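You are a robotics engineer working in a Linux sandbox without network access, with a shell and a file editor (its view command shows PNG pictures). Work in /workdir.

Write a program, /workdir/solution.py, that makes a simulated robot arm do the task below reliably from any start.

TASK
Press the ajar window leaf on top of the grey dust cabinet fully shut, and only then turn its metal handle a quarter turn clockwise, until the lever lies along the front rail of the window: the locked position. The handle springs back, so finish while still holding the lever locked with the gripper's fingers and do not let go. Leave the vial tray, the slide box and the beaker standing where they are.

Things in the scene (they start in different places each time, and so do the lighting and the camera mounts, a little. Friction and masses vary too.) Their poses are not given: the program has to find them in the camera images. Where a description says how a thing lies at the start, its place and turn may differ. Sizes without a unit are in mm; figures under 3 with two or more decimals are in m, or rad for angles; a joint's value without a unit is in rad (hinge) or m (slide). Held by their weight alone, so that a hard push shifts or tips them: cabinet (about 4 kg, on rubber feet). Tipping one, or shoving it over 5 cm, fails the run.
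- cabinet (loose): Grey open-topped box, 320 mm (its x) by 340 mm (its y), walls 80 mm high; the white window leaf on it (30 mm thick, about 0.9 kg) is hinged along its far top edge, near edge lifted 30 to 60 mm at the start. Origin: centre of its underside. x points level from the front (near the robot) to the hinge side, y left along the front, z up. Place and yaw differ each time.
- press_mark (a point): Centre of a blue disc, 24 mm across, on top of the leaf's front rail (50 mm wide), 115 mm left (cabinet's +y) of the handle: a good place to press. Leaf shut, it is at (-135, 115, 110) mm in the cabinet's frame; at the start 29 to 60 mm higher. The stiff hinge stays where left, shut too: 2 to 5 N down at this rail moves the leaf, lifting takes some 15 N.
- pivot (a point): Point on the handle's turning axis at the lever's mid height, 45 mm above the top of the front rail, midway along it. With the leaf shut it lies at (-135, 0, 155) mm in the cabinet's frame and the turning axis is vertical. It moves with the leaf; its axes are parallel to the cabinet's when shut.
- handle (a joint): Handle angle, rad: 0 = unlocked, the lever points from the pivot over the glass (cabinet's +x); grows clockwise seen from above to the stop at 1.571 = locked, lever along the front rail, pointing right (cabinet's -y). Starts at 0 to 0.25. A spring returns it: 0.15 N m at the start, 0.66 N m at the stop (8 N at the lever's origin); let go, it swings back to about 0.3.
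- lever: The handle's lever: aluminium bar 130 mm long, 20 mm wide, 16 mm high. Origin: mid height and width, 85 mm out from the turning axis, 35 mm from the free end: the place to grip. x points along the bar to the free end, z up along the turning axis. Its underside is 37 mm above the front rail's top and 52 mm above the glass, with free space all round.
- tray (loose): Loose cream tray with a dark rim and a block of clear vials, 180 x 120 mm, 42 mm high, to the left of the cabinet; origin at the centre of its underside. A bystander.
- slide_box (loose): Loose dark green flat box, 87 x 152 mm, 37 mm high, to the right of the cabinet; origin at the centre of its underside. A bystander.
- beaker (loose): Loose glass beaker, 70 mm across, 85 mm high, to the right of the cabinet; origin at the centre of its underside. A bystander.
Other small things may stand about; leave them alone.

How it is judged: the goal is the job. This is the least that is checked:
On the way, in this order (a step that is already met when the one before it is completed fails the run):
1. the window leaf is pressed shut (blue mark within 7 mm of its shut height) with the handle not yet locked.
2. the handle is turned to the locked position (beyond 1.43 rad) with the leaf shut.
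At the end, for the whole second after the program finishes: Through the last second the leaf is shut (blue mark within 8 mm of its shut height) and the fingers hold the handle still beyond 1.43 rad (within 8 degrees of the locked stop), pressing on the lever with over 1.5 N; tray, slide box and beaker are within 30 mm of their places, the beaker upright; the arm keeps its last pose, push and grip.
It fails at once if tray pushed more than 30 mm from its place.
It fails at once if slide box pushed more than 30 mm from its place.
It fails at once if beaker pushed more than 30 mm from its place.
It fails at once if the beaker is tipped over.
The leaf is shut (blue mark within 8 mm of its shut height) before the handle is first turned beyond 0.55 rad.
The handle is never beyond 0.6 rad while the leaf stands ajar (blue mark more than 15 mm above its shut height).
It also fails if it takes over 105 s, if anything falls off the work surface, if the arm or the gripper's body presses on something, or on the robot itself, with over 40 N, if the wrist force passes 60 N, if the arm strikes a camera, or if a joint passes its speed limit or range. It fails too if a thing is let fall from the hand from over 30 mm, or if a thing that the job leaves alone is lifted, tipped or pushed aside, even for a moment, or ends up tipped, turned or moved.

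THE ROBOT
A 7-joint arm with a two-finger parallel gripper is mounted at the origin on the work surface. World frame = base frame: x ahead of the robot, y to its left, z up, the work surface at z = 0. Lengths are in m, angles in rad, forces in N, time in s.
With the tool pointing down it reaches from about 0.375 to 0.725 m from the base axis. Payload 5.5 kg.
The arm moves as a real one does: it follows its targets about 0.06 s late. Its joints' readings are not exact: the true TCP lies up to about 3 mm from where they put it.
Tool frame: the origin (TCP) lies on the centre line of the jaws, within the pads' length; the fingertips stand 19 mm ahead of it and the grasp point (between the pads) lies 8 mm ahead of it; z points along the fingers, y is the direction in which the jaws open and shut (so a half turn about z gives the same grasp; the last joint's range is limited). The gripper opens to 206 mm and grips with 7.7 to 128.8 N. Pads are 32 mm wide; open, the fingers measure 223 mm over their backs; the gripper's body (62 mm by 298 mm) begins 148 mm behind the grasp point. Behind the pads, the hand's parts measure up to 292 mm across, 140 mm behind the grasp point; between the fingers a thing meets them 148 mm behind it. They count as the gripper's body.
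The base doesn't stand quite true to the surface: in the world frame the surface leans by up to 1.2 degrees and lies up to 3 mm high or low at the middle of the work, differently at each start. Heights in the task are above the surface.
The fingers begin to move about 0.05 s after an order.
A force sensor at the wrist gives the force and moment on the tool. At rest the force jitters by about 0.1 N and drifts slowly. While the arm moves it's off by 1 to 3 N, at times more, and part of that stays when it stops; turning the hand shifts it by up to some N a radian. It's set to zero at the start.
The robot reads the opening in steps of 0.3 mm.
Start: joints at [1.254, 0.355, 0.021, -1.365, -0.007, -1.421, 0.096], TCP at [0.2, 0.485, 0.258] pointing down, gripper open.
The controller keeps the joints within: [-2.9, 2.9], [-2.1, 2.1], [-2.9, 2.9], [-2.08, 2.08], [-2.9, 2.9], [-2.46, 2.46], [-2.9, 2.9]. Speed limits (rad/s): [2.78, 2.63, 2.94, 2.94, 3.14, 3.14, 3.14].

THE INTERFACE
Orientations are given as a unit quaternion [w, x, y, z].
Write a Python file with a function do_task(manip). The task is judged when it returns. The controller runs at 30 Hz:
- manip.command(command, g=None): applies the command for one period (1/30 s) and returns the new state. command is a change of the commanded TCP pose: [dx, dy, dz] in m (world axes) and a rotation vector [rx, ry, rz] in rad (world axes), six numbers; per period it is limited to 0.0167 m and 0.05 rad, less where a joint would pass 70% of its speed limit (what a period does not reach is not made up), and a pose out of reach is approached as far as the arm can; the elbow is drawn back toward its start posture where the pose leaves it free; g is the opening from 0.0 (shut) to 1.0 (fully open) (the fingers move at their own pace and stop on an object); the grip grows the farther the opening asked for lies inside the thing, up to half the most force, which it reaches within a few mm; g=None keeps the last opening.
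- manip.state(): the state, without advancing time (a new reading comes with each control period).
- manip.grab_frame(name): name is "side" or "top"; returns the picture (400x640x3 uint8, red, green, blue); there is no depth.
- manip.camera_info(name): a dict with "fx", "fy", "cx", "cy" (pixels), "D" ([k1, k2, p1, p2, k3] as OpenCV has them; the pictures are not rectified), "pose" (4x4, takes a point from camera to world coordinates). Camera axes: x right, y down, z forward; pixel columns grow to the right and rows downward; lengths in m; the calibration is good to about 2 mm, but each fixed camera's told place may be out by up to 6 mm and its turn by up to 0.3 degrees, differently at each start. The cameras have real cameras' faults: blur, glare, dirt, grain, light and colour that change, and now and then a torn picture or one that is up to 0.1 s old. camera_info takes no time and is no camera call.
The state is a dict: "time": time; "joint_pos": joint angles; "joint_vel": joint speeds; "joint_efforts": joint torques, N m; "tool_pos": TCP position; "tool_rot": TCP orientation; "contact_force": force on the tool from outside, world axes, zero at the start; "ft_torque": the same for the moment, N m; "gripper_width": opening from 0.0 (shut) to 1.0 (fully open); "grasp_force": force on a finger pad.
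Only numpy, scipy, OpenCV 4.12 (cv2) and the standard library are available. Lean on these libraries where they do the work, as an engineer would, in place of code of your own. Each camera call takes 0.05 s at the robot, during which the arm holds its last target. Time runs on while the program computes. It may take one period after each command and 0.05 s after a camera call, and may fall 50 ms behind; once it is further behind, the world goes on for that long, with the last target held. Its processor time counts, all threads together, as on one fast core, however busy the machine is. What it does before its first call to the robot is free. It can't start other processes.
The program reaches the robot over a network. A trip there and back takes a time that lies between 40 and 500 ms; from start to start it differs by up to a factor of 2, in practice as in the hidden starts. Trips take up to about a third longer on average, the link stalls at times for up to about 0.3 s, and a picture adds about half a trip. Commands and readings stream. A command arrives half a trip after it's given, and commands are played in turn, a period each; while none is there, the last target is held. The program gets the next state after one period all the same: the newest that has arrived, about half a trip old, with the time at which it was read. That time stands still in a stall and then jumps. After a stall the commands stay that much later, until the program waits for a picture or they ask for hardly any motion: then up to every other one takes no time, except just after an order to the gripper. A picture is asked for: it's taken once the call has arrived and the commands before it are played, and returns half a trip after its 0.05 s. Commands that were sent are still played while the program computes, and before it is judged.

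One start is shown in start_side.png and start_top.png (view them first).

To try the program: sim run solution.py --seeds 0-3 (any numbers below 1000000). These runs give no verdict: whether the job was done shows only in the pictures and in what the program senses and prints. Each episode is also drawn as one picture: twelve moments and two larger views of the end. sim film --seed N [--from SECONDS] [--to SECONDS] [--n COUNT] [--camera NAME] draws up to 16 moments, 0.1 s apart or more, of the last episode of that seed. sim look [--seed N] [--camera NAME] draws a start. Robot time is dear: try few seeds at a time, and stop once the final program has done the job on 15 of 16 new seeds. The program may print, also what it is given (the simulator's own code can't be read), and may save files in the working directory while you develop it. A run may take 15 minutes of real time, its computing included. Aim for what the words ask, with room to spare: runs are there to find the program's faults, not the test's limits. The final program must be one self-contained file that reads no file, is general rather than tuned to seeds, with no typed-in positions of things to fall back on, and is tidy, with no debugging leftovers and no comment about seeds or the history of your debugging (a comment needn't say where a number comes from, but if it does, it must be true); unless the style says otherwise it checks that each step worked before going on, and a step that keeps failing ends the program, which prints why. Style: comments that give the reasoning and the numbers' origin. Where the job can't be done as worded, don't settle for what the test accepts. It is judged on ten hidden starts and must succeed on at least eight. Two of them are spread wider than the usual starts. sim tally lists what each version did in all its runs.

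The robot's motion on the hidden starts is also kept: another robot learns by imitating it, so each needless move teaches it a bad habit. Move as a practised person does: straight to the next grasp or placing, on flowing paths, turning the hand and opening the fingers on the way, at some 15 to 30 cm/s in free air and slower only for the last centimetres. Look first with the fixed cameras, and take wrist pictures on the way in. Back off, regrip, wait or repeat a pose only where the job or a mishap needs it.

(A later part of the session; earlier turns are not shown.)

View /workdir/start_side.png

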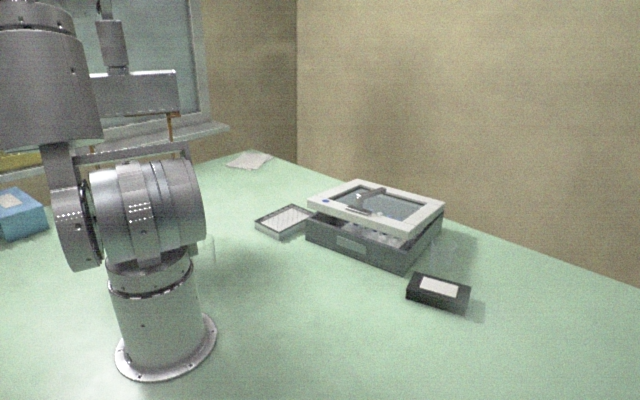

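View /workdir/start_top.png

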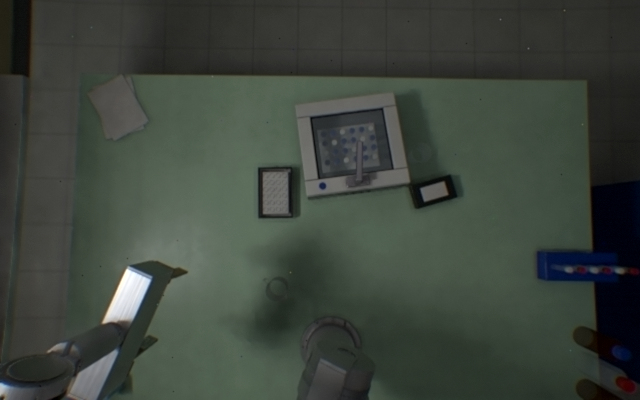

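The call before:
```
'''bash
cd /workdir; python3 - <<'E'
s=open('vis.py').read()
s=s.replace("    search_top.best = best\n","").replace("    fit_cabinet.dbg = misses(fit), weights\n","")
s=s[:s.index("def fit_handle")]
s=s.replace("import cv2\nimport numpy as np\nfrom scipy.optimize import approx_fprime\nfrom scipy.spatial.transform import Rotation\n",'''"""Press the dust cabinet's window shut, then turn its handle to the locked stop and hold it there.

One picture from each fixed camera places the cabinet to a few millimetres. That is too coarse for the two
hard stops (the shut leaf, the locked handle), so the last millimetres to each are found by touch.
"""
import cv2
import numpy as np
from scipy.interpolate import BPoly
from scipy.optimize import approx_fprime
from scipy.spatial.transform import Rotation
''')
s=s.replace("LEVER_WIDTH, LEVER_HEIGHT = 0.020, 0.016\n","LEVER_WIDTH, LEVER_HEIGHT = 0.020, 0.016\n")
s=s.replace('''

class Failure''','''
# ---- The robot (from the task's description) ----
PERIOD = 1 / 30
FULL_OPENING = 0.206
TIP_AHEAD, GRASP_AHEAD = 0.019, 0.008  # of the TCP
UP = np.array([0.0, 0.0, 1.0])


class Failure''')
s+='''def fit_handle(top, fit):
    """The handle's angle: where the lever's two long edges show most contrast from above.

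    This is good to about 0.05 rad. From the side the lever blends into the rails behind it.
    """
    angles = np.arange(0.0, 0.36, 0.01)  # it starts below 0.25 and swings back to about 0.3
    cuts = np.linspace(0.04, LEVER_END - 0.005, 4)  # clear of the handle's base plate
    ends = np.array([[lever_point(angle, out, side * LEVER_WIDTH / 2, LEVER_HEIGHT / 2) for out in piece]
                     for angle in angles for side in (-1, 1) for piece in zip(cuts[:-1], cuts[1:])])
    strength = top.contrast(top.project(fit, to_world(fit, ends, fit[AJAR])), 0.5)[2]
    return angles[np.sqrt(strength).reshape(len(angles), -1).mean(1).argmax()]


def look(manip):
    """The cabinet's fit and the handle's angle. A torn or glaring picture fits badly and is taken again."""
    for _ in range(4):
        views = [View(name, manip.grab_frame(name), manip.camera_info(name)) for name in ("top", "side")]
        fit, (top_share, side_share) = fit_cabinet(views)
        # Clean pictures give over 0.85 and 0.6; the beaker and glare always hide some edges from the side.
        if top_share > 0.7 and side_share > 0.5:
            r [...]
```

```text
seed 0: stopped at 32.42 s: the program stopped with an error, or used up its computing time (32.42 s, 0.13 s of it while the program computed)
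  peaks (forces smoothed over 0.04 s; joint_speed as a share of its limit): {'wrist_N': 24.48, 'joint_speed': 0.24}
  printed:
    Traceback (most recent call last):
      File "/workdir/dev.py", line 447, in do_task
        try: _do(P())
             ~~~^^^^^
      File "/workdir/dev.py", line 428, in do_task
        turn_and_hold(arm, fit, angle)
        ~~~~~~~~~~~~~^^^^^^^^^^^^^^^^^
      File "/workdir/dev.py", line 412, in turn_and_hold
        raise Failure("the handle's stop was not felt")
    program.Failure: the handle's stop was not felt
    touch 2.2 last 4.5 lift 55.7
    shut 3.4
    /workdir/logs/r_556_-143.pkl
seed 1: stopped at 24.80 s: the program stopped with an error, or used up its computing time (24.8 s, 0.13 s of it while the program computed)
  peaks (forces smoothed over 0.04 s; joint_speed as a share of its limit): {'wrist_N': 19.7, 'joint_speed': 0.24}
  printed:
    Traceback (most recent call last):
      File "/workdir/dev.py", line 447, in do_task
        try: _do(P())
             ~~~^^^^^
      File "/workdir/dev.py", line 428, in do_task
        turn_and_hold(arm, fit, angle)
        ~~~~~~~~~~~~~^^^^^^^^^^^^^^^^^
      File "/workdir/dev.py", line 412, in turn_and_hold
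        raise Failure("the handle's stop was not felt")
    program.Failure: the handle's stop was not felt
    touch 0.6 last 2.7 lift 34.6
    shut 1.7
    /workdir/logs/r_717_60.pkl
seed 2: stopped at 29.46 s: the program stopped with an error, or used up its computing time (29.46 s, 0.13 s of it while the program computed)
  peaks (forces smoothed over 0.04 s; joint_speed as a share of its limit): {'wrist_N': 25.76, 'joint_speed': 0.25}
  printed:
    Traceback (most recent call last):
      File "/workdir/dev.py", line 447, in do_task
        try: _do(P())
             ~~~^^^^^
      File "/workdir/dev.py", line 428, in do_task
        turn_and_hold(arm, fit, angle)
        ~~~~~~~~~~~~~^^^^^^^^^^^^^^^^^
      File "/workdir/dev.py", line 412, in turn_and_hold
        raise Failure("the handle's stop was not felt")
    program.Failure: the handle's stop was not felt
    touch -1.8 last 0.4 lift 57.9
    shut -0.7
    /workdir/logs/r_605_-41.pkl
seed 3: stopped at 31.35 s: the program stopped with an error, or used up its computing time (31.35 s, 0.13 s of it while the program computed)
  peaks (forces smoothed over 0.04 s; joint_speed as a share of its limit): {'wrist_N': 24.02, 'joint_speed': 0.25}
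  printed:
    Traceback (most recent call last):
      File "/workdir/dev.py", line 447, in do_task
        try: _do(P())
             ~~~^^^^^
      File "/workdir/dev.py", line 428, in do_task
        turn_and_hold(arm, fit, angle)
        ~~~~~~~~~~~~~^^^^^^^^^^^^^^^^^
      File "/workdir/dev.py", line 412, in turn_and_hold
        raise Failure("the handle's stop was not felt")
    program.Failure: the handle's stop was not felt
    touch -0.8 last 1.1 lift 36.8
    shut -0.8
    /workdir/logs/r_577_29.pkl
seed 0 drawn, picture: /workdir/pics/film_22_0.png
seed 1 drawn, picture: /workdir/pics/film_22_1.png
seed 2 drawn, picture: /workdir/pics/film_22_2.png
seed 3 drawn, picture: /workdir/pics/film_22_3.png
4 run
0 press/glide 1.32 [-362.9  524.1  104.7] v0 [ 0.0  0.0 -0.0] a -1.424 F [ 0.0 -0.1 -0.1] Mz -0.00 T -0.00 w 206.0 gf 0.0
4 press/glide 1.43 [-362.6  524.0  104.7] v7 [-0.3  0.2 -0.0] a -1.424 F [ 0.0 -0.2  0.2] Mz 0.00 T 0.05 w 206.0 gf 0.0
8 press/glide 1.63 [-358.6  521.7  104.7] v58 [-4.2  2.5  0.0] a -1.424 F [-0.1 -0.2  0.1] Mz -0.01 T 0.08 w 206.0 gf 0.0
12 press/glide 1.76 [-345.5  513.8  104.6] v153 [-17.4  10.4   0.1] a -1.424 F [ 0.2 -0.2  0.0] Mz -0.00 T -0.02 w 206.0 gf 0.0
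16 press/glide 1.88 [-321.8  498.7  104.5] v240 [-41.0  25.5   0.2] a -1.424 F [-0.2 -0.0  0.0] Mz 0.00 T 0.09 w 206.0 gf 0.0
20 press/glide 2.00 [-292.6  478.2  104.3] v277 [-70.3  45.9   0.4] a -1.424 F [ 0.1 -0.2  0.2] Mz 0.00 T 0.03 w 205.7 gf 0.0
24 press/glide 2.15 [-263.0  455.5  104.0] v280 [-95.0  65.7   0.9] a -1.409 F [-2.3  1.3 -0.4] Mz 0.03 T 0.75 w 202.2 gf 0.0
28 press/glide 2.25 [-234.4  431.5  103.6] v280 [-111.2   82.1    1.1] a -1.371 F [-1.2  1.4  0.6] Mz 0.02 T 0.13 w 196.1 gf 0.0
32 press/glide 2.43 [-206.8  406.4  103.1] v280 [-99.6  81.4   1.6] a -1.254 F [ 1.2  0.7 -1.2] Mz -0.01 T -0.80 w 177.1 gf 0.0
36 press/glide 2.52 [-180.1  380.2  102.3] v280 [-106.5   93.4    2.5] a -1.192 F [ 0.8 -0.5 -0.4] Mz -0.01 T -0.26 w 165.9 gf 0.0
40 press/glide 2.64 [-154.5  353.2  101.3] v280 [-103.9   98.5    3.4] a -1.100 F [ 2.0 -0.1 -0.4] Mz -0.02 T -0.91 w 148.2 gf 0.0
44 press/glide 2.81 [-129.7  325.2   99.9] v280 [-93.4  96.0   4.3] a -0.980 F [ 3.0 -0.1 -0.5] Mz -0.02 T -1.25 w 124.4 gf 0.0
48 press/glide 2.97 [-105.9  296.5   98.1] v280 [-96.5 105.6   5.7] a -0.907 F [0.8 2.0 0.6] Mz -0.01 T -0.73 w 108.6 gf 0.0
52 press/glide 3.06 [-83.0 267.2  95.6] v280 [-105.1  122.2    7.6] a -0.852 F [2.2 1.2 1.1] Mz -0.02 T -1.10 w 96.3 gf 0.0
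56 press/glide 3.21 [-61.1 237.1  92.4] v280 [-96.3 119.1   9.5] a -0.740 F [ 3.8 -2.3 -0.1] Mz -0.04 T -1.03 w 73.6 gf 0.0
60 press/glide 3.36 [-40.1 206.7  88.1] v278 [-89.2 118.0  12.5] a -0.632 F [ 4.6 -2.4 -0.6] Mz -0.04 T -1.24 w 50.3 gf 0.0
64 press/glide 3.48 [-21.1 177.1  82.2] v258 [-87.3 122.9  18.0] a -0.549 F [ 4.7 -1.4 -0.8] Mz -0.04 T -1.32 w 31.0 gf 0.0
68 press/glide 3.63 [ -5.8 151.9  74.9] v206 [-75.1 113.5  24.4] a -0.438 F [ 4.2 -2.6 -1.3] Mz -0.05 T -0.96 w 5.1 gf 0.0
72 press/glide 3.71 [  4.2 134.3  67.2] v137 [-73.1 113.9  30.1] a -0.385 F [ 5.5 -3.5  0.3] Mz -0.04 T -1.16 w 1.1 gf 0.0
76 press/glide 3.88 [  9.8 124.1  60.2] v85 [-54.5  84.8  30.3] a -0.270 F [ 6.7 -3.6  0.0] Mz -0.06 T -1.31 w 0.5 gf 0.0
80 press/glide 3.98 [ 12.9 118.3  53.6] v64 [-43.1  67.6  32.4] a -0.201 F [ 4.8 -3.4  0.9] Mz -0.06 T -0.84 w 0.5 gf 0.0
84 press/glide 4.15 [ 14.4 115.3  46.4] v60 [-23.4  37.1  31.3] a -0.104 F [ 7.0 -5.7 -0.3] Mz -0.07 T -1.08 w 0.5 gf 0.0
88 press 4.28 [ 13.3 114.9  38.4] v63 [-10.8  19.0  32.6] a -0.053 F [ 6.7 -5.1  0.2] Mz -0.07 T -0.98 w 0.5 gf 0.0
92 press 4.36 [ 10.9 114.9  30.4] v63 [-2.1 10.0 37.2] a -0.029 F [ 6.7 -5.8 -0.2] Mz -0.08 T -0.96 w 0.5 gf 0.0
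96 press 4.56 [  8.7 115.0  22.4] v62 [ 4.7  2.9 33.5] a -0.006 F [ 6.3 -3.8 -0.5] Mz -0.07 T -0.87 w 0.5 gf 0.0
100 press 4.64 [  6.7 115.0  14.4] v62 [ 7.2  2.4 36.1] a -0.003 F [ 6.6 -4.5 -0.1] Mz -0.08 T -0.91 w 0.5 gf 0.0
104 press 4.82 [  4.9 115.1   6.4] v61 [ 8.9  2.2 33.1] a 0.002 F [ 6.5 -4.6  0.2] Mz -0.07 T -0.90 w 0.5 gf 0.0
108 press 4.88 [  3.3 115.1  -1.3] v54 [ 8.8  1.6 36.2] a 0.001 F [ 6.5 -5.0  0.2] Mz -0.07 T -0.89 w 0.5 gf 0.0
112 press 5.10 [  2.3 115.2  -7.0] v37 [ 5.8  1.3 28.2] a -0.001 F [ 7.1 -1.5  2.3] Mz -0.12 T -0.96 w 0.5 gf 1.6
116 press 5.17 [  1.7 115.2 -10.8] v24 [ 5.3  1.1 27.6] a -0.001 F [ 7.0 -2.4  2.8] Mz -0.12 T -0.95 w 0.5 gf 1.6
120 press 5.37 [  1.3 115.2 -13.2] v16 [ 3.3  0.5 19.4] a -0.000 F [ 6.6 -1.5  3.3] Mz -0.11 T -0.88 w 0.5 gf 1.6
124 press 5.49 [  1.1 115.2 -14.8] v10 [ 2.2  0.5 14.6] a 0.000 F [ 6.8 -1.7  3.1] Mz -0.12 T -0.91 w 0.5 gf 1.5
128 press 5.59 [  0.9 115.2 -15.9] v7 [ 1.7  0.5 11.7] a 0.000 F [ 5.8 -1.6  2.9] Mz -0.11 T -0.79 w 0.5 gf 1.5
132 press 5.74 [  0.9 115.2 -16.6] v4 [1.1 0.6 7.8] a 0.000 F [ 5.6 -1.7  3.5] Mz -0.11 T -0.76 w 0.5 gf 1.6
136 press 5.90 [  0.8 115.2 -17.1] v3 [0.7 0.5 4.5] a 0.000 F [ 5.4 -1.9  3.2] Mz -0.10 T -0.73 w 0.5 gf 1.5
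140 press 6.00 [  0.7 115.2 -17.4] v2 [0.6 0.4 3.3] a 0.000 F [ 6.0 -1.5  3.3] Mz -0.11 T -0.80 w 0.5 gf 1.5
144 press 6.15 [  0.7 115.2 -17.6] v1 [0.3 0.2 1.6] a 0.000 F [ 6.5 -1.7  2.8] Mz -0.10 T -0.86 w 0.5 gf 1.5
148 press 6.28 [  0.7 115.2 -18.0] v4 [0.2 0.1 0.7] a 0.000 F [ 7.1 -2.2  2.8] Mz -0.11 T -0.93 w 0.5 gf 1.4
152 press 6.42 [  0.6 115.2 -18.5] v4 [-0.1 -0.2  0.1] a 0.000 F [ 7.7 -3.1  2.2] Mz -0.10 T -0.98 w 0.5 gf 1.3
156 press 6.50 [  0.5 115.2 -19.0] v4 [-0.1 -0.2  0.7] a 0.000 F [ 6.4 -4.3  0.3] Mz -0.07 T -0.80 w 0.5 gf 0.2
160 press 6.70 [  0.5 115.2 -19.5] v1 [-0.3 -0.1  1.8] a 0.000 F [ 6.3 -4.5  0.1] Mz -0.07 T -0.80 w 0.5 gf 0.0
164 press 6.82 [  0.5 115.2 -19.5] v1 [0.2 0.2 1.9] a 0.000 F [ 6.1 -4.5 -0.2] Mz -0.06 T -0.78 w 0.5 gf 0.0
168 press 6.97 [  0.5 115.2 -19.6] v1 [0.2 0.3 1.4] a 0.000 F [ 5.7 -4.7 -0.0] Mz -0.07 T -0.73 w 0.5 gf 0.0
172 press 7.10 [  0.4 115.2 -20.0] v3 [0.1 0.3 1.3] a 0.000 F [ 5.4 -4.4  3.1] Mz -0.07 T -0.69 w 0.5 gf 1.5
176 press 7.22 [  0.4 115.3 -20.3] v3 [0.1 0.3 1.3] a 0.000 F [ 5.4 -4.6  2.8] Mz -0.06 T -0.68 w 0.5 gf 1.5
180 press 7.36 [  0.3 115.3 -20.6] v1 [0.2 0.3 1.5] a 0.000 F [ 5.4 -4.8  2.7] Mz -0.05 T -0.68 w 0.5 gf 1.4
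184 press 7.49 [  0.3 115.3 -20.7] v1 [0.2 0.3 1.6] a 0.000 F [ 5.0 -4.8  3.0] Mz -0.06 T -0.64 w 0.5 gf 1.5
188 press 7.58 [  0.3 115.3 -20.8] v1 [0.2 0.3 1.5] a 0.000 F [ 5.1 -4.8  3.0] Mz -0.06 T -0.65 w 0.5 gf 1.5
192 press 7.76 [  0.3 115.3 -21.2] v4 [0.1 0.3 1.2] a 0.000 F [ 5.2 -4.6  2.8] Mz -0.05 T -0.66 w 0.5 gf 1.5
196 press 7.88 [  0.2 115.3 -21.6] v3 [0.2 0.3 1.4] a 0.000 F [ 5.3 -5.1  3.0] Mz -0.06 T -0.68 w 0.5 gf 1.5
200 press 8.03 [  0.2 115.3 -21.8] v1 [0.2 0.3 1.5] a 0.000 F [ 5.2 -5.1  3.0] Mz -0.07 T -0.67 w 0.5 gf 1.5
204 press 8.17 [  0.2 115.3 -21.9] v1 [0.2 0.4 1.6] a 0.000 F [ 4.8 -5.0  3.0] Mz -0.06 T -0.62 w 0.5 gf 1.5
208 press 8.30 [  0.2 115.3 -22.1] v2 [0.2 0.3 1.3] a 0.000 F [ 5.0 -5.1  3.1] Mz -0.05 T -0.63 w 0.5 gf 1.5
212 press 8.37 [  0.1 115.3 -22.4] v2 [0.2 0.4 1.4] a 0.000 F [ 5.0 -5.4  2.9] Mz -0.06 T -0.63 w 0.5 gf 1.5
216 press 8.55 [  0.1 115.3 -22.8] v4 [0.2 0.4 1.3] a 0.000 F [ 5.0 -5.2  2.8] Mz -0.06 T -0.63 w 0.5 gf 1.5
220 press 8.70 [  0.0 115.3 -23.0] v1 [0.2 0.4 1.5] a 0.000 F [ 5.0 -5.1  3.0] Mz -0.06 T -0.63 w 0.5 gf 1.5
224 press 8.82 [  0.0 115.3 -23.1] v1 [0.2 0.4 1.5] a 0.000 F [ 4.6 -5.3  3.0] Mz -0.05 T -0.58 w 0.5 gf 1.5
228 press 8.94 [  0.0 115.3 -23.3] v2 [0.2 0.4 1.4] a 0.000 F [ 4.3 -5.0  8.2] Mz -0.06 T -0.55 w 0.5 gf 4.1
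232 take_/glide 9.07 [  0.0 115.3 -23.1] v5 [0.2 0.4 1.1] a -0.000 F [ 2.4 -5.2 13.3] Mz -0.05 T -0.33 w 0.5 gf 6.7
236 take_/glide 9.18 [  0.1 115.1 -17.9] v70 [ 0.1  0.5 -4.2] a -0.000 F [ 1.3 -4.9 19.2] Mz -0.05 T -0.21 w 0.5 gf 9.5
240 take_/glide 9.35 [  1.7 112.7  -0.0] v174 [ -1.5   2.9 -22.1] a -0.000 F [ 1.1 -5.0 20.0] Mz -0.05 T -0.18 w 0.5 gf 10.0
244 take_/glide 9.45 [  8.3 102.7  24.9] v219 [ -8.1  13.0 -46.9] a -0.000 F [ 0.4 -4.9 22.6] Mz -0.05 T -0.10 w 0.5 gf 11.4
248 take_/glide 9.62 [19.9 84.9 44.9] v220 [-19.7  30.7 -66.9] a -0.000 F [ 0.1 -5.4 18.1] Mz -0.04 T -0.06 w 0.5 gf 9.0
252 take_/glide 9.77 [34.6 62.7 56.9] v220 [-34.8  52.6 -76.7] a 0.000 F [ 6.7 -3.9 -1.8] Mz -0.07 T -0.84 w 0.5 gf 0.0
256 take_/glide 9.89 [50.4 38.6 60.7] v218 [-53.4  73.9 -65.6] a 0.002 F [ 3.9 -4.3 -2.1] Mz -0.06 T -0.49 w 4.5 gf 0.0
260 take_/glide 10.03 [65.3 15.9 55.8] v198 [-58.6  88.6 -31.7] a 0.010 F [ 5.4 -1.7 -0.4] Mz -0.07 T -0.65 w 27.3 gf 0.0
264 take_/glide 10.17 [75.9 -0.1 44.2] v150 [-54.7  88.3   2.8] a 0.025 F [ 4.9 -2.9  0.5] Mz -0.06 T -0.55 w 55.1 gf 0.0
268 take_/glide 10.30 [81.1 -8.2 31.5] v104 [-44.0  73.6  30.1] a 0.045 F [ 6.1 -5.0  1.9] Mz -0.06 T -0.64 w 69.0 gf 0.0
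272 take_/glide 10.42 [ 83.3 -11.5  20.5] v80 [-31.8  54.2  45.0] a 0.066 F [ 5.8 -4.5  1.8] Mz -0.07 T -0.55 w 69.8 gf 0.0
276 take_/glide 10.54 [ 84.0 -12.6  12.1] v52 [-18.2  30.8  50.1] a 0.089 F [ 8.6 -6.0  1.5] Mz -0.08 T -0.63 w 70.1 gf 0.0
280 take_/glide 10.69 [ 84.1 -12.7   8.4] v15 [-8.7  9.2 40.6] a 0.112 F [ 7.5 -7.2  1.4] Mz -0.08 T -0.60 w 70.1 gf 0.0
284 take_/glide 10.82 [ 84.1 -12.7   7.9] v0 [-1.0  2.8 27.2] a 0.118 F [ 7.1 -6.9 -0.3] Mz -0.07 T -0.58 w 70.1 gf 0.0
288 take_/shift 10.94 [ 84.1 -12.7   7.9] v0 [ 0.1  1.8 15.9] a 0.118 F [ 6.9 -5.8 -0.6] Mz -0.07 T -0.48 w 70.1 gf 0.0
292 take_/shift 11.05 [ 84.1 -12.7   7.9] v0 [-0.6  1.4  7.2] a 0.118 F [ 6.8 -5.0 -0.5] Mz -0.08 T -0.42 w 70.1 gf 0.0
296 turn_/glide 11.21 [ 84.1 -12.7   7.9] v0 [-0.8  1.6  0.8] a 0.118 F [ 5.8 -5.0 -1.0] Mz -0.08 T -0.44 w 70.1 gf 0.0
300 turn_/glide 11.34 [ 84.1 -12.8   7.9] v2 [-0.1  2.3  0.0] a 0.118 F [ 6.0 -5.2 -0.3] Mz -0.07 T -0.44 w 70.1 gf 0.0
304 turn_/glide 11.49 [ 83.9 -14.0   7.9] v15 [ 0.5  3.4 -0.4] a 0.120 F [ 6.0 -5.2 -0.3] Mz -0.08 T -0.45 w 64.2 gf 0.0
308 turn_/glide 11.62 [ 83.1 -18.0   7.9] v41 [ 0.7  6.4 -1.1] a 0.120 F [ 5.9 -5.5  0.4] Mz -0.07 T -0.46 w 45.5 gf 0.0
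312 turn_/glide 11.77 [ 81.2 -25.3   7.8] v64 [ 2.3 13.2 -1.4] a 0.120 F [ 6.3 -6.3 -1.1] Mz -0.06 T -0.52 w 27.3 gf 0.5
316 turn_/glide 11.88 [ 77.9 -34.2   7.8] v74 [ 5.9 21.9 -0.6] a 0.121 F [ 5.8 -6.4 -1.1] Mz -0.06 T -0.53 w 25.1 gf 0.5
320 turn_/glide 12.02 [ 73.3 -43.1   7.8] v75 [10.5 30.2  0.3] a 0.133 F [ 6.2 -5.8 -0.4] Mz -0.07 T -0.48 w 25.1 gf 0.0
324 turn_/glide 12.15 [ 67.8 -51.4   7.7] v75 [16.4 36.7  0.5] a 0.172 F [ 7.1 -4.6 -0.4] Mz -0.07 T -0.35 w 24.9 gf 0.0
328 turn_/glide 12.30 [ 61.3 -59.0   7.7] v75 [21.5 36.2  1.4] a 0.266 F [ 6.4 -3.7 -2.4] Mz -0.05 T -0.21 w 25.1 gf 1.0
332 turn_/glide 12.43 [ 53.9 -65.8   7.7] v75 [26.3 34.0  2.2] a 0.372 F [ 7.3 -4.1 -2.2] Mz -0.06 T -0.16 w 25.1 gf 1.2
336 turn_/glide 12.57 [ 45.8 -71.7   7.7] v75 [30.2 30.0  1.9] a 0.497 F [ 9.3 -4.4  1.6] Mz -0.07 T -0.02 w 25.1 gf 1.5
340 turn_/glide 12.69 [ 37.1 -76.6   7.7] v75 [33.5 26.9  0.9] a 0.608 F [ 9.0 -6.7  2.3] Mz -0.07 T -0.09 w 25.1 gf 1.7
344 turn_/glide 12.82 [ 27.9 -80.4   7.7] v75 [36.7 23.0  0.4] a 0.719 F [10.4 -8.2  1.6] Mz -0.08 T -0.01 w 25.1 gf 1.9
348 turn_/glide 12.96 [ 18.5 -83.0   7.8] v71 [38.4 16.8  0.4] a 0.846 F [11.4 -9.0 -0.4] Mz -0.09 T 0.16 w 25.1 gf 2.2
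352 turn_/glide 13.08 [ 10.4 -84.4   7.8] v54 [38.5 11.1  0.3] a 0.960 F [11.4 -9.4 -0.5] Mz -0.07 T 0.30 w 25.1 gf 2.4
356 turn_/glide 13.18 [  5.5 -84.9   7.8] v27 [37.6  7.5  0.3] a 1.041 F [ 11.3 -11.2  -1.7] Mz -0.08 T 0.31 w 25.1 gf 2.6
360 turn_/glide 13.28 [  3.7 -85.0   7.8] v7 [32.8  4.0  0.4] a 1.130 F [ 10.8 -12.1  -3.4] Mz -0.10 T 0.34 w 25.1 gf 2.8
364 turn_/glide 13.50 [  3.5 -85.0   7.8] v0 [17.2 -1.6  0.5] a 1.325 F [ 10.5 -15.1  -2.7] Mz -0.09 T 0.50 w 25.1 gf 3.2
368 turn_ 13.60 [  3.4 -85.0   7.8] v1 [10.7 -2.9  0.6] a 1.399 F [  9.8 -16.0  -3.1] Mz -0.10 T 0.54 w 25.1 gf 3.3
372 turn_ 13.75 [  3.4 -85.0   7.8] v1 [ 4.2 -3.4  0.7] a 1.472 F [  9.3 -17.2  -0.9] Mz -0.10 T 0.59 w 25.1 gf 3.4
376 turn_ 13.88 [  2.8 -85.0   7.8] v9 [ 2.4 -2.8  1.0] a 1.500 F [  8.8 -17.3  -3.9] Mz -0.08 T 0.60 w 25.1 gf 3.4
380 turn_ 14.03 [  1.8 -85.0   7.8] v5 [ 3.3 -1.1  1.0] a 1.503 F [  6.7 -15.0   0.4] Mz -0.10 T 0.40 w 25.1 gf 2.3
384 turn_ 14.17 [  1.7 -85.1   7.8] v1 [ 3.5 -0.6  1.0] a 1.503 F [  7.0 -15.1   0.8] Mz -0.10 T 0.42 w 25.1 gf 2.4
388 turn_ 14.30 [  1.6 -85.1   7.8] v1 [ 3.6 -0.7  1.0] a 1.504 F [  7.5 -14.4   0.7] Mz -0.07 T 0.50 w 25.1 gf 2.6
392 turn_ 14.40 [  1.5 -85.1   7.8] v1 [ 3.6 -0.6  1.0] a 1.508 F [  9.2 -14.7  -0.3] Mz -0.06 T 0.65 w 25.1 gf 3.3
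396 turn_ 14.57 [  1.2 -85.1   7.8] v6 [ 2.8 -0.7  1.0] a 1.521 F [  9.1 -15.2  -0.6] Mz -0.07 T 0.65 w 25.1 gf 3.4
< truncated lines 170-173 >
...F [  9.4 -15.0  -1.2] Mz -0.07 T 0.68 w 25.1 gf 3.5
416 turn_ 15.18 [ -0.1 -85.1   7.8] v3 [ 3.3 -0.7  1.0] a 1.534 F [  9.1 -15.3  -1.1] Mz -0.08 T 0.65 w 25.1 gf 3.5
420 turn_ 15.36 [ -0.7 -85.1   7.8] v5 [ 3.1 -0.8  1.0] a 1.540 F [  9.3 -16.0  -1.6] Mz -0.08 T 0.68 w 25.1 gf 3.5
424 turn_ 15.49 [ -1.0 -85.1   7.8] v1 [ 3.4 -0.8  1.0] a 1.540 F [  9.0 -15.9  -1.6] Mz -0.08 T 0.66 w 25.1 gf 3.4
428 turn_ 15.58 [ -1.1 -85.1   7.8] v1 [ 3.5 -0.8  1.0] a 1.541 F [  9.3 -15.8  -1.5] Mz -0.08 T 0.68 w 25.1 gf 3.5
432 turn_ 15.74 [ -1.1 -85.1   7.8] v1 [ 3.4 -0.8  1.0] a 1.544 F [  9.6 -15.8  -1.5] Mz -0.07 T 0.72 w 25.1 gf 3.5
436 turn_ 15.88 [ -1.4 -85.1   7.8] v3 [ 3.1 -0.8  1.0] a 1.550 F [  9.4 -15.9  -1.8] Mz -0.07 T 0.71 w 25.1 gf 3.5
440 turn_ 16.02 [ -2.0 -85.0   7.8] v4 [ 3.1 -0.9  1.0] a 1.555 F [  9.3 -16.3  -1.7] Mz -0.07 T 0.70 w 25.1 gf 3.6
444 turn_ 16.12 [ -2.3 -85.0   7.8] v1 [ 3.4 -0.9  1.0] a 1.555 F [  9.1 -16.2  -2.0] Mz -0.08 T 0.69 w 25.1 gf 3.5
448 turn_ 16.30 [ -2.4 -85.0   7.8] v1 [ 3.5 -0.9  1.0] a 1.557 F [  9.3 -16.2  -1.9] Mz -0.07 T 0.71 w 25.1 gf 3.6
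452 turn_ 16.40 [ -2.5 -85.0   7.8] v1 [ 3.4 -0.9  1.0] a 1.559 F [  8.9 -16.5  -1.9] Mz -0.08 T 0.67 w 25.1 gf 3.6
456 turn_ 16.57 [ -2.8 -85.0   7.8] v4 [ 3.1 -0.9  1.0] a 1.567 F [  9.2 -16.2  -1.8] Mz -0.07 T 0.72 w 25.1 gf 3.6
460 turn_ 16.65 [ -3.2 -85.0   7.8] v3 [ 3.2 -1.0  1.0] a 1.569 F [  9.0 -16.5  -1.9] Mz -0.08 T 0.70 w 25.1 gf 3.6
464 turn_ 16.82 [ -3.6 -85.0   7.8] v2 [ 3.4 -1.0  1.0] a 1.571 F [  9.1 -16.7  -2.2] Mz -0.08 T 0.71 w 25.1 gf 3.6
468 turn_ 16.96 [ -3.7 -85.0   7.8] v1 [ 3.5 -1.0  1.0] a 1.572 F [  9.1 -16.7  -2.2] Mz -0.08 T 0.71 w 25.1 gf 3.6
472 turn_ 17.07 [ -3.8 -85.0   7.8] v1 [ 3.4 -1.0  1.0] a 1.572 F [  9.3 -16.9  -2.4] Mz -0.08 T 0.73 w 25.1 gf 3.6
476 turn_ 17.23 [ -4.0 -85.0   7.8] v3 [ 3.0 -1.1  1.0] a 1.573 F [  9.2 -17.7  -2.1] Mz -0.08 T 0.73 w 25.1 gf 3.7
480 turn_ 17.35 [ -4.6 -84.9   7.8] v3 [ 3.2 -1.2  1.0] a 1.573 F [  9.3 -17.8  -2.9] Mz -0.10 T 0.73 w 25.1 gf 3.7
484 turn_ 17.50 [ -4.9 -84.9   7.9] v2 [ 3.4 -1.2  1.0] a 1.573 F [  9.1 -18.0  -2.8] Mz -0.09 T 0.73 w 25.1 gf 3.7
488 turn_ 17.62 [ -5.0 -84.9   7.9] v1 [ 3.5 -1.2  1.0] a 1.573 F [  9.3 -18.0  -2.9] Mz -0.09 T 0.74 w 25.1 gf 3.7
492 turn_ 17.74 [ -5.0 -84.9   7.9] v1 [ 3.4 -1.3  1.0] a 1.573 F [  9.2 -18.2  -2.8] Mz -0.09 T 0.73 w 25.1 gf 3.7
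496 turn_ 17.85 [ -5.3 -84.9   7.9] v2 [ 3.2 -1.3  1.0] a 1.573 F [  9.3 -18.3  -3.3] Mz -0.10 T 0.74 w 25.1 gf 3.7
500 turn_ 18.03 [ -5.8 -84.9   7.9] v5 [ 3.1 -1.4  1.0] a 1.573 F [  9.4 -18.7  -2.7] Mz -0.10 T 0.76 w 25.1 gf 3.8
504 turn_ 18.13 [ -6.2 -84.8   7.9] v1 [ 3.4 -1.4  1.0] a 1.573 F [  9.4 -18.3  -2.7] Mz -0.10 T 0.76 w 25.1 gf 3.7
508 turn_ 18.30 [ -6.3 -84.8   7.9] v1 [ 3.5 -1.4  1.0] a 1.573 F [  9.8 -18.5  -2.7] Mz -0.10 T 0.79 w 25.1 gf 3.7
512 turn_ 18.38 [ -6.3 -84.8   7.9] v1 [ 3.5 -1.4  1.0] a 1.573 F [  9.3 -18.4  -2.6] Mz -0.10 T 0.75 w 25.1 gf 3.8
516 turn_ 18.48 [ -6.5 -84.8   7.9] v1 [ 3.4 -1.4  1.0] a 1.573 F [  9.5 -19.0  -2.8] Mz -0.09 T 0.79 w 25.1 gf 3.8
520 turn_ 18.70 [ -6.8 -84.8   7.9] v4 [ 2.8 -1.4  1.1] a 1.573 F [  9.5 -18.2  -2.5] Mz -0.09 T 0.80 w 25.1 gf 3.8
524 turn_ 18.81 [ -7.4 -84.7   7.9] v2 [ 3.3 -1.4  1.1] a 1.573 F [  9.4 -18.7  -2.5] Mz -0.12 T 0.77 w 25.1 gf 3.8
528 turn_ 18.97 [ -7.5 -84.7   7.9] v1 [ 3.5 -1.4  1.0] a 1.573 F [  9.1 -18.6  -2.6] Mz -0.11 T 0.75 w 25.1 gf 3.8
532 turn_ 19.10 [ -7.6 -84.7   7.9] v1 [ 3.4 -1.5  1.0] a 1.573 F [  9.6 -18.8  -2.6] Mz -0.10 T 0.80 w 25.1 gf 3.8
536 turn_ 19.22 [ -7.8 -84.7   7.9] v2 [ 3.3 -1.4  1.1] a 1.573 F [  9.3 -18.2  -2.2] Mz -0.10 T 0.79 w 25.1 gf 3.8
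540 turn_ 19.32 [ -8.1 -84.7   7.9] v3 [ 3.2 -1.4  1.1] a 1.573 F [  9.3 -19.0  -2.4] Mz -0.11 T 0.78 w 25.1 gf 3.9
544 turn_ 19.43 [ -8.6 -84.6   7.9] v3 [ 3.3 -1.5  1.1] a 1.573 F [  9.3 -18.4  -2.4] Mz -0.11 T 0.79 w 25.1 gf 3.9
548 turn_ 19.63 [ -8.8 -84.6   7.9] v1 [ 3.4 -1.5  1.1] a 1.573 F [  9.5 -18.5  -2.3] Mz -0.11 T 0.81 w 25.1 gf 3.9
552 turn_ 19.74 [ -8.9 -84.6   7.9] v1 [ 3.4 -1.5  1.1] a 1.573 F [  9.3 -19.2  -2.2] Mz -0.12 T 0.79 w 25.1 gf 3.9
556 turn_ 19.85 [ -9.1 -84.6   7.9] v2 [ 3.3 -1.5  1.1] a 1.573 F [  9.4 -19.5  -2.3] Mz -0.14 T 0.79 w 25.1 gf 3.9
560 turn_ 20.01 [ -9.4 -84.5   7.9] v2 [ 3.2 -1.6  1.1] a 1.573 F [  9.4 -19.0  -2.6] Mz -0.13 T 0.79 w 25.1 gf 4.0
564 turn_ 20.17 [ -9.8 -84.5   7.9] v3 [ 3.3 -1.6  1.1] a 1.573 F [  9.9 -19.6  -2.9] Mz -0.14 T 0.84 w 25.1 gf 4.2
568 turn_ 20.30 [ -9.9 -84.5   7.9] v1 [ 3.5 -1.6  1.1] a 1.573 F [ 10.2 -19.6  -3.0] Mz -0.13 T 0.87 w 25.1 gf 4.3
572 turn_ 20.37 [-10.0 -84.5   7.9] v1 [ 3.5 -1.6  1.1] a 1.573 F [ 10.5 -19.7  -3.1] Mz -0.14 T 0.89 w 25.1 gf 4.5
576 turn_ 20.55 [-10.0 -84.5   7.9] v1 [ 3.2 -1.3  1.1] a 1.573 F [ 10.8 -18.4  -3.0] Mz -0.12 T 0.93 w 25.1 gf 4.6
580 turn_ 20.70 [-10.4 -84.4   7.9] v3 [ 3.3 -1.1  1.1] a 1.573 F [ 10.7 -18.1  -3.0] Mz -0.12 T 0.92 w 25.1 gf 4.5
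584 turn_ 20.79 [-10.6 -84.4   7.9] v1 [ 3.4 -1.1  1.1] a 1.573 F [ 11.4 -17.7  -3.4] Mz -0.12 T 0.99 w 25.1 gf 4.8
588 turn_ 20.96 [-10.7 -84.4   7.9] v1 [ 3.5 -1.1  1.1] a 1.573 F [ 11.5 -17.4  -3.6] Mz -0.11 T 1.00 w 25.1 gf 4.9
592 turn_ 21.10 [-10.8 -84.4   7.9] v1 [ 3.6 -1.1  1.1] a 1.573 F [ 11.7 -17.4  -3.7] Mz -0.11 T 1.01 w 25.1 gf 5.1
596 turn_ 21.20 [-10.8 -84.4   7.9] v1 [ 3.5 -1.1  1.1] a 1.573 F [ 11.9 -16.3  -4.0] Mz -0.10 T 1.04 w 25.1 gf 5.1
600 turn_ 21.37 [-11.1 -84.3   7.9] v3 [ 3.2 -0.8  1.1] a 1.573 F [ 11.6 -16.8  -3.4] Mz -0.12 T 1.01 w 25.1 gf 5.1
604 turn_ 21.48 [-11.3 -84.3   7.9] v1 [ 3.4 -0.8  1.1] a 1.573 F [ 12.1 -15.7  -3.8] Mz -0.11 T 1.05 w 25.1 gf 5.3
608 turn_ 21.63 [-11.4 -84.3   7.9] v1 [ 3.5 -0.8  1.1] a 1.572 F [ 12.2 -16.0  -4.3] Mz -0.11 T 1.06 w 25.1 gf 5.3
612 turn_ 21.77 [-11.5 -84.3   7.9] v1 [ 3.6 -0.8  1.1] a 1.572 F [ 12.3 -15.6  -3.5] Mz -0.10 T 1.07 w 25.1 gf 5.3
616 turn_ 21.88 [-11.6 -84.3   7.9] v1 [ 3.6 -0.8  1.1] a 1.572 F [ 12.4 -15.4  -4.3] Mz -0.11 T 1.06 w 25.1 gf 5.3
620 turn_ 21.98 [-11.6 -84.3   7.9] v1 [ 3.4 -0.6  1.1] a 1.572 F [ 12.5 -15.5  -3.8] Mz -0.12 T 1.06 w 25.1 gf 5.5
624 turn_ 22.15 [-11.8 -84.2   7.9] v1 [ 3.4 -0.6  1.1] a 1.573 F [ 12.1 -15.9  -3.8] Mz -0.13 T 1.02 w 25.1 gf 5.4
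628 turn_ 22.15 [-11.9 -84.2   7.9] v1 [ 3.5 -0.6  1.1] a 1.573 F [ 12.1 -15.9  -3.8] Mz -0.13 T 1.02 w 25.1 gf 5.4
632 turn_ 22.43 [-11.9 -84.2   7.9] v1 [ 3.4 -0.5  1.1] a 1.572 F [ 12.0 -14.5  -4.2] Mz -0.12 T 1.02 w 25.1 gf 5.2
636 turn_ 22.55 [-12.0 -84.2   7.9] v1 [ 3.5 -0.5  1.1] a 1.572 F [ 12.9 -15.4  -4.3] Mz -0.13 T 1.10 w 25.1 gf 5.7
640 turn_ 22.64 [-12.1 -84.2   7.9] v1 [ 3.5 -0.5  1.1] a 1.572 F [ 13.0 -15.3  -4.0] Mz -0.13 T 1.10 w 25.1 gf 5.7
644 turn_ 22.82 [-12.2 -84.2   7.9] v1 [ 3.6 -0.5  1.1] a 1.572 F [ 13.6 -14.9  -5.4] Mz -0.14 T 1.14 w 25.1 gf 6.0
648 turn_ 22.96 [-12.2 -84.2   7.9] v1 [ 3.5 -0.5  1.1] a 1.572 F [ 12.2 -14.2  -4.3] Mz -0.13 T 1.03 w 25.1 gf 5.5
652 turn_ 23.10 [-12.3 -84.2   7.9] v1 [ 3.5 -0.4  1.1] a 1.572 F [ 13.0 -14.8  -4.3] Mz -0.14 T 1.09 w 25.1 gf 5.8
656 turn_ 23.23 [-12.4 -84.2   7.9] v1 [ 3.5 -0.4  1.1] a 1.573 F [ 12.6 -14.8  -4.2] Mz -0.14 T 1.05 w 25.1 gf 5.7
660 turn_ 23.37 [-12.4 -84.2   7.9] v1 [ 3.5 -0.4  1.1] a 1.572 F [ 12.2 -14.3  -4.4] Mz -0.14 T 1.02 w 25.1 gf 5.3
664 turn_ 23.50 [-12.5 -84.1   7.9] v1 [ 3.5 -0.4  1.1] a 1.572 F [ 14.0 -14.5  -5.3] Mz -0.15 T 1.16 w 25.1 gf 6.1
668 turn_ 23.63 [-12.6 -84.1   7.9] v1 [ 3.4 -0.3  1.1] a 1.572 F [ 12.3 -14.1  -4.2] Mz -0.14 T 1.03 w 25.1 gf 5.5
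672 turn_ 23.77 [-12.7 -84.1   7.9] v1 [ 3.4 -0.3  1.1] a 1.572 F [ 12.9 -14.5  -4.4] Mz -0.14 T 1.08 w 25.1 gf 5.7
676 turn_ 23.88 [-12.7 -84.1   7.9] v1 [ 3.5 -0.3  1.1] a 1.573 F [ 12.7 -14.8  -3.8] Mz -0.15 T 1.06 w 25.1 gf 5.6
680 turn_ 24.00 [-12.8 -84.1   7.9] v1 [ 3.6 -0.3  1.1] a 1.573 F [ 12.9 -15.1  -4.3] Mz -0.15 T 1.08 w 25.1 gf 5.8
684 turn_ 24.06 [-12.9 -84.1   7.9] v1 [ 3.6 -0.3  1.1] a 1.572 F [ 13.4 -13.9  -4.9] Mz -0.13 T 1.13 w 25.1 gf 5.9
688 turn_ 24.30 [-12.9 -84.1   7.9] v1 [ 3.7 -0.3  1.1] a 1.572 F [ 14.3 -14.5  -5.5] Mz -0.16 T 1.19 w 25.1 gf 6.3
692 turn_ 24.43 [-13.0 -84.1   7.9] v1 [ 3.7 -0.3  1.1] a 1.572 F [ 14.2 -14.3  -4.7] Mz -0.15 T 1.17 w 25.1 gf 6.1
696 turn_ 24.56 [-13.1 -84.1   7.9] v1 [ 3.7 -0.3  1.1] a 1.572 F [ 13.9 -14.3  -4.7] Mz -0.15 T 1.15 w 25.1 gf 6.1
700 turn_ 24.66 [-13.1 -84.0   7.9] v1 [ 3.8 -0.3  1.1] a 1.572 F [ 13.9 -14.1  -4.8] Mz -0.14 T 1.17 w 25.1 gf 6.1
704 turn_ 24.83 [-13.2 -84.0   7.9] v1 [ 3.6 -0.2  1.1] a 1.572 F [ 13.0 -14.7  -4.2] Mz -0.18 T 1.06 w 25.1 gf 5.8
708 turn_ 24.95 [-13.3 -84.0   7.9] v1 [ 3.5 -0.2  1.1] a 1.572 F [ 13.4 -14.2  -4.8] Mz -0.18 T 1.09 w 25.1 gf 5.8
712 turn_ 25.08 [-13.3 -84.0   7.9] v1 [ 3.6 -0.2  1.1] a 1.572 F [ 13.6 -13.1  -5.0] Mz -0.16 T 1.11 w 25.1 gf 6.1
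716 turn_ 25.23 [-13.4 -84.0   7.9] v1 [ 3.6 -0.2  1.1] a 1.572 F [ 12.9 -13.0  -5.1] Mz -0.16 T 1.06 w 25.1 gf 5.7
720 turn_ 25.35 [-13.5 -84.0   7.9] v1 [ 3.6 -0.2  1.1] a 1.572 F [ 13.4 -13.3  -4.8] Mz -0.17 T 1.10 w 25.1 gf 6.1
724 turn_ 25.46 [-13.5 -84.0   7.9] v1 [ 3.6 -0.2  1.1] a 1.572 F [ 12.5 -13.0  -5.4] Mz -0.16 T 1.03 w 25.1 gf 5.7
728 turn_ 25.59 [-13.6 -84.0   7.9] v1 [ 3.6 -0.2  1.1] a 1.572 F [ 14.7 -13.5  -5.4] Mz -0.18 T 1.20 w 25.1 gf 6.5
732 turn_ 25.75 [-13.7 -84.0   7.9] v1 [ 3.6 -0.1  1.1] a 1.572 F [ 14.5 -13.7  -4.9] Mz -0.17 T 1.19 w 25.1 gf 6.5
736 turn_ 25.88 [-13.7 -83.9   7.9] v1 [ 3.6 -0.1  1.1] a 1.572 F [ 13.3 -13.4  -4.3] Mz -0.17 T 1.09 w 25.1 gf 5.8
740 turn_ 26.03 [-13.8 -83.9   7.9] v1 [ 3.6 -0.1  1.1] a 1.572 F [ 13.9 -13.6  -4.6] Mz -0.17 T 1.14 w 25.1 gf 6.1
744 turn_ 26.16 [-13.9 -83.9   7.9] v1 [ 3.7 -0.1  1.1] a 1.572 F [ 14.0 -13.9  -5.2] Mz -0.18 T 1.14 w 25.1 gf 6.2
748 turn_ 26.28 [-13.9 -83.9   7.9] v1 [ 3.8 -0.1  1.1] a 1.572 F [ 14.2 -13.9  -5.2] Mz -0.18 T 1.15 w 25.1 gf 6.4
752 turn_ 26.42 [-14.0 -83.9   7.9] v1 [ 3.8 -0.1  1.1] a 1.572 F [ 14.5 -14.2  -5.5] Mz -0.18 T 1.18 w 25.1 gf 6.4
756 turn_ 26.57 [-14.1 -83.9   7.9] v1 [ 3.7 -0.1  1.1] a 1.572 F [ 13.0 -13.6  -4.2] Mz -0.18 T 1.05 w 25.1 gf 5.7
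760 turn_ 26.68 [-14.1 -83.9   7.9] v1 [ 3.7 -0.1  1.1] a 1.572 F [ 12.6 -13.2  -5.0] Mz -0.17 T 1.03 w 25.1 gf 5.7
764 turn_ 26.78 [-14.2 -83.9   7.9] v1 [ 3.7 -0.1  1.1] a 1.572 F [ 14.6 -14.2  -4.9] Mz -0.19 T 1.19 w 25.1 gf 6.4
768 turn_ 26.92 [-14.3 -83.9   7.9] v1 [ 3.8 -0.1  1.1] a 1.572 F [ 13.4 -13.6  -5.1] Mz -0.18 T 1.09 w 25.1 gf 5.9
772 turn_ 26.92 [-14.3 -83.8   7.9] v1 [ 3.8 -0.1  1.1] a 1.572 F [ 13.4 -13.6  -5.1] Mz -0.18 T 1.09 w 25.1 gf 5.9
776 turn_ 27.23 [-14.4 -83.8   7.9] v1 [ 3.7 -0.0  1.1] a 1.572 F [ 14.4 -13.7  -4.8] Mz -0.19 T 1.16 w 25.1 gf 6.5
780 turn_ 27.33 [-14.5 -83.8   7.9] v1 [ 3.7 -0.0  1.1] a 1.573 F [ 14.5 -13.8  -5.3] Mz -0.20 T 1.16 w 25.1 gf 6.5
784 turn_ 27.49 [-14.5 -83.8   7.9] v1 [ 3.8 -0.1  1.1] a 1.573 F [ 14.7 -13.6  -5.1] Mz -0.19 T 1.18 w 25.1 gf 6.5
788 turn_ 27.61 [-14.6 -83.8   7.9] v1 [ 3.8 -0.0  1.0] a 1.572 F [ 14.0 -13.5  -2.2] Mz -0.19 T 1.13 w 25.1 gf 6.3
792 turn_ 27.77 [-14.6 -83.8   7.9] v1 [ 3.8 -0.0  1.1] a 1.573 F [ 14.9 -12.5  -5.0] Mz -0.18 T 1.20 w 25.1 gf 6.7
796 turn_ 27.88 [-14.7 -83.8   7.9] v1 [ 3.7 -0.0  1.1] a 1.573 F [ 14.3 -12.2  -5.0] Mz -0.19 T 1.15 w 25.1 gf 6.4
800 turn_ 28.02 [-14.8 -83.8   7.9] v1 [ 3.7 -0.0  1.1] a 1.573 F [ 13.0 -11.7  -5.2] Mz -0.17 T 1.05 w 25.1 gf 5.8
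804 turn_ 28.17 [-14.8 -83.8   7.9] v1 [ 3.7 -0.0  1.1] a 1.573 F [ 14.3 -11.4  -5.5] Mz -0.17 T 1.16 w 25.1 gf 6.2
808 turn_ 28.30 [-14.9 -83.7   7.9] v1 [ 3.7 -0.0  1.1] a 1.573 F [ 15.1 -11.5  -5.8] Mz -0.18 T 1.22 w 25.1 gf 6.8
812 turn_ 28.42 [-15.0 -83.7   7.9] v1 [ 3.7 -0.0  1.1] a 1.573 F [ 15.0 -11.5  -4.9] Mz -0.18 T 1.21 w 25.1 gf 6.9
816 turn_ 28.42 [-15.0 -83.7   7.9] v1 [ 3.8 -0.0  1.1] a 1.573 F [ 15.0 -11.5  -4.9] Mz -0.18 T 1.21 w 25.1 gf 6.9
820 turn_ 28.70 [-15.1 -83.7   7.9] v1 [ 3.6 -0.0  1.1] a 1.573 F [ 15.3 -11.4  -5.2] Mz -0.18 T 1.23 w 25.1 gf 6.8
824 turn_ 28.83 [-15.2 -83.7   7.9] v1 [ 3.7 -0.0  1.1] a 1.573 F [ 15.3 -11.1  -6.0] Mz -0.17 T 1.23 w 25.1 gf 6.8
828 turn_ 28.94 [-15.2 -83.7   7.9] v1 [ 3.8 -0.1  1.1] a 1.573 F [ 15.3 -11.2  -5.8] Mz -0.17 T 1.23 w 25.1 gf 6.8
832 turn_ 29.03 [-15.3 -83.7   7.9] v1 [ 3.8 -0.1  1.1] a 1.573 F [ 15.2 -11.4  -5.8] Mz -0.18 T 1.22 w 25.1 gf 6.8
836 turn_ 29.19 [-15.4 -83.7   7.9] v1 [ 3.9 -0.1  1.1] a 1.573 F [ 14.9 -11.5  -4.7] Mz -0.18 T 1.20 w 25.1 gf 6.7
840 turn_ 29.36 [-15.4 -83.7   7.9] v1 [ 3.8 -0.1  1.1] a 1.573 F [ 14.2 -11.1  -4.5] Mz -0.17 T 1.14 w 25.1 gf 6.3
844 turn_ 29.48 [-15.5 -83.6   7.9] v1 [ 3.8 -0.1  1.1] a 1.573 F [ 15.0 -10.9  -5.7] Mz -0.18 T 1.20 w 25.1 gf 6.6
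848 turn_ 29.62 [-15.6 -83.6   7.9] v1 [ 3.8 -0.1  1.1] a 1.573 F [ 14.8 -11.0  -4.8] Mz -0.17 T 1.20 w 25.1 gf 6.7
852 turn_ 29.73 [-15.6 -83.6   7.9] v1 [ 3.8 -0.1  1.1] a 1.573 F [ 13.5 -10.8  -5.1] Mz -0.17 T 1.09 w 25.1 gf 5.9
856 turn_ 29.88 [-15.7 -83.6   7.9] v1 [ 3.8 -0.1  1.1] a 1.573 F [ 13.4 -10.8  -5.3] Mz -0.17 T 1.09 w 25.1 gf 5.9
860 turn_ 30.03 [-15.8 -83.6   7.9] v1 [ 3.7 -0.1  1.1] a 1.573 F [ 13.5 -10.8  -5.2] Mz -0.17 T 1.09 w 25.1 gf 5.9
864 turn_ 30.13 [-15.8 -83.6   7.9] v1 [ 3.8 -0.1  1.1] a 1.573 F [ 15.3 -11.1  -5.8] Mz -0.17 T 1.24 w 25.1 gf 6.9
868 turn_ 30.15 [-15.9 -83.6   7.9] v1 [ 3.8 -0.1  1.1] a 1.573 F [ 13.9 -11.0  -5.3] Mz -0.17 T 1.13 w 25.1 gf 6.2
872 turn_ 30.38 [-16.0 -83.6   7.9] v1 [ 3.7 -0.1  1.1] a 1.573 F [ 14.9 -10.8  -4.9] Mz -0.18 T 1.20 w 25.1 gf 6.6
876 turn_ 30.57 [-16.0 -83.5   7.9] v1 [ 3.7 -0.1  1.1] a 1.573 F [ 13.2 -10.7  -5.1] Mz -0.17 T 1.06 w 25.1 gf 5.8
880 turn_ 30.70 [-16.1 -83.5   7.9] v1 [ 3.8 -0.1  1.0] a 1.573 F [ 13.8 -10.8  -2.6] Mz -0.18 T 1.11 w 25.1 gf 6.1
884 turn_ 30.82 [-16.2 -83.5   7.9] v1 [ 3.8 -0.1  1.0] a 1.573 F [ 14.8 -11.1  -2.8] Mz -0.19 T 1.18 w 25.1 gf 6.5
888 turn_ 30.94 [-16.2 -83.5   7.9] v1 [ 3.8 -0.1  1.1] a 1.573 F [ 13.6 -11.1  -4.9] Mz -0.18 T 1.10 w 25.1 gf 6.1
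892 turn_ 31.06 [-16.3 -83.5   7.9] v1 [ 3.8 -0.1  1.1] a 1.573 F [ 14.9 -11.0  -4.9] Mz -0.19 T 1.19 w 25.1 gf 6.7
896 turn_ 31.14 [-16.4 -83.5   7.9] v1 [ 3.8 -0.1  1.1] a 1.573 F [ 13.2 -10.6  -5.0] Mz -0.18 T 1.06 w 25.1 gf 5.9
900 turn_ 31.36 [-16.4 -83.5   7.9] v1 [ 3.8 -0.1  1.1] a 1.573 F [ 13.2 -10.6  -5.6] Mz -0.18 T 1.06 w 25.1 gf 5.9
904 turn_ 31.49 [-16.5 -83.4   7.9] v1 [ 3.8 -0.1  1.1] a 1.573 F [ 14.4 -10.9  -4.4] Mz -0.20 T 1.14 w 25.1 gf 6.4
908 turn_ 31.62 [-16.5 -83.4   7.9] v1 [ 3.8 -0.1  1.1] a 1.573 F [ 15.0 -10.8  -5.4] Mz -0.18 T 1.20 w 25.1 gf 6.6
912 turn_ 31.76 [-16.6 -83.4   7.9] v1 [ 3.8 -0.1  1.1] a 1.573 F [ 14.0 -10.6  -5.0] Mz -0.18 T 1.13 w 25.1 gf 6.2
916 turn_ 31.82 [-16.7 -83.4   7.9] v1 [ 3.8 -0.1  1.1] a 1.573 F [ 15.1 -10.8  -4.7] Mz -0.19 T 1.20 w 25.1 gf 6.6
920 turn_ 31.94 [-16.7 -83.4   7.9] v1 [ 3.8 -0.2  1.1] a 1.573 F [ 15.1 -10.7  -5.0] Mz -0.20 T 1.20 w 25.1 gf 6.7
924 turn_ 32.16 [-16.8 -83.4   7.9] v1 [ 3.8 -0.2  1.1] a 1.573 F [ 15.1 -10.8  -4.5] Mz -0.20 T 1.21 w 25.1 gf 6.8
```

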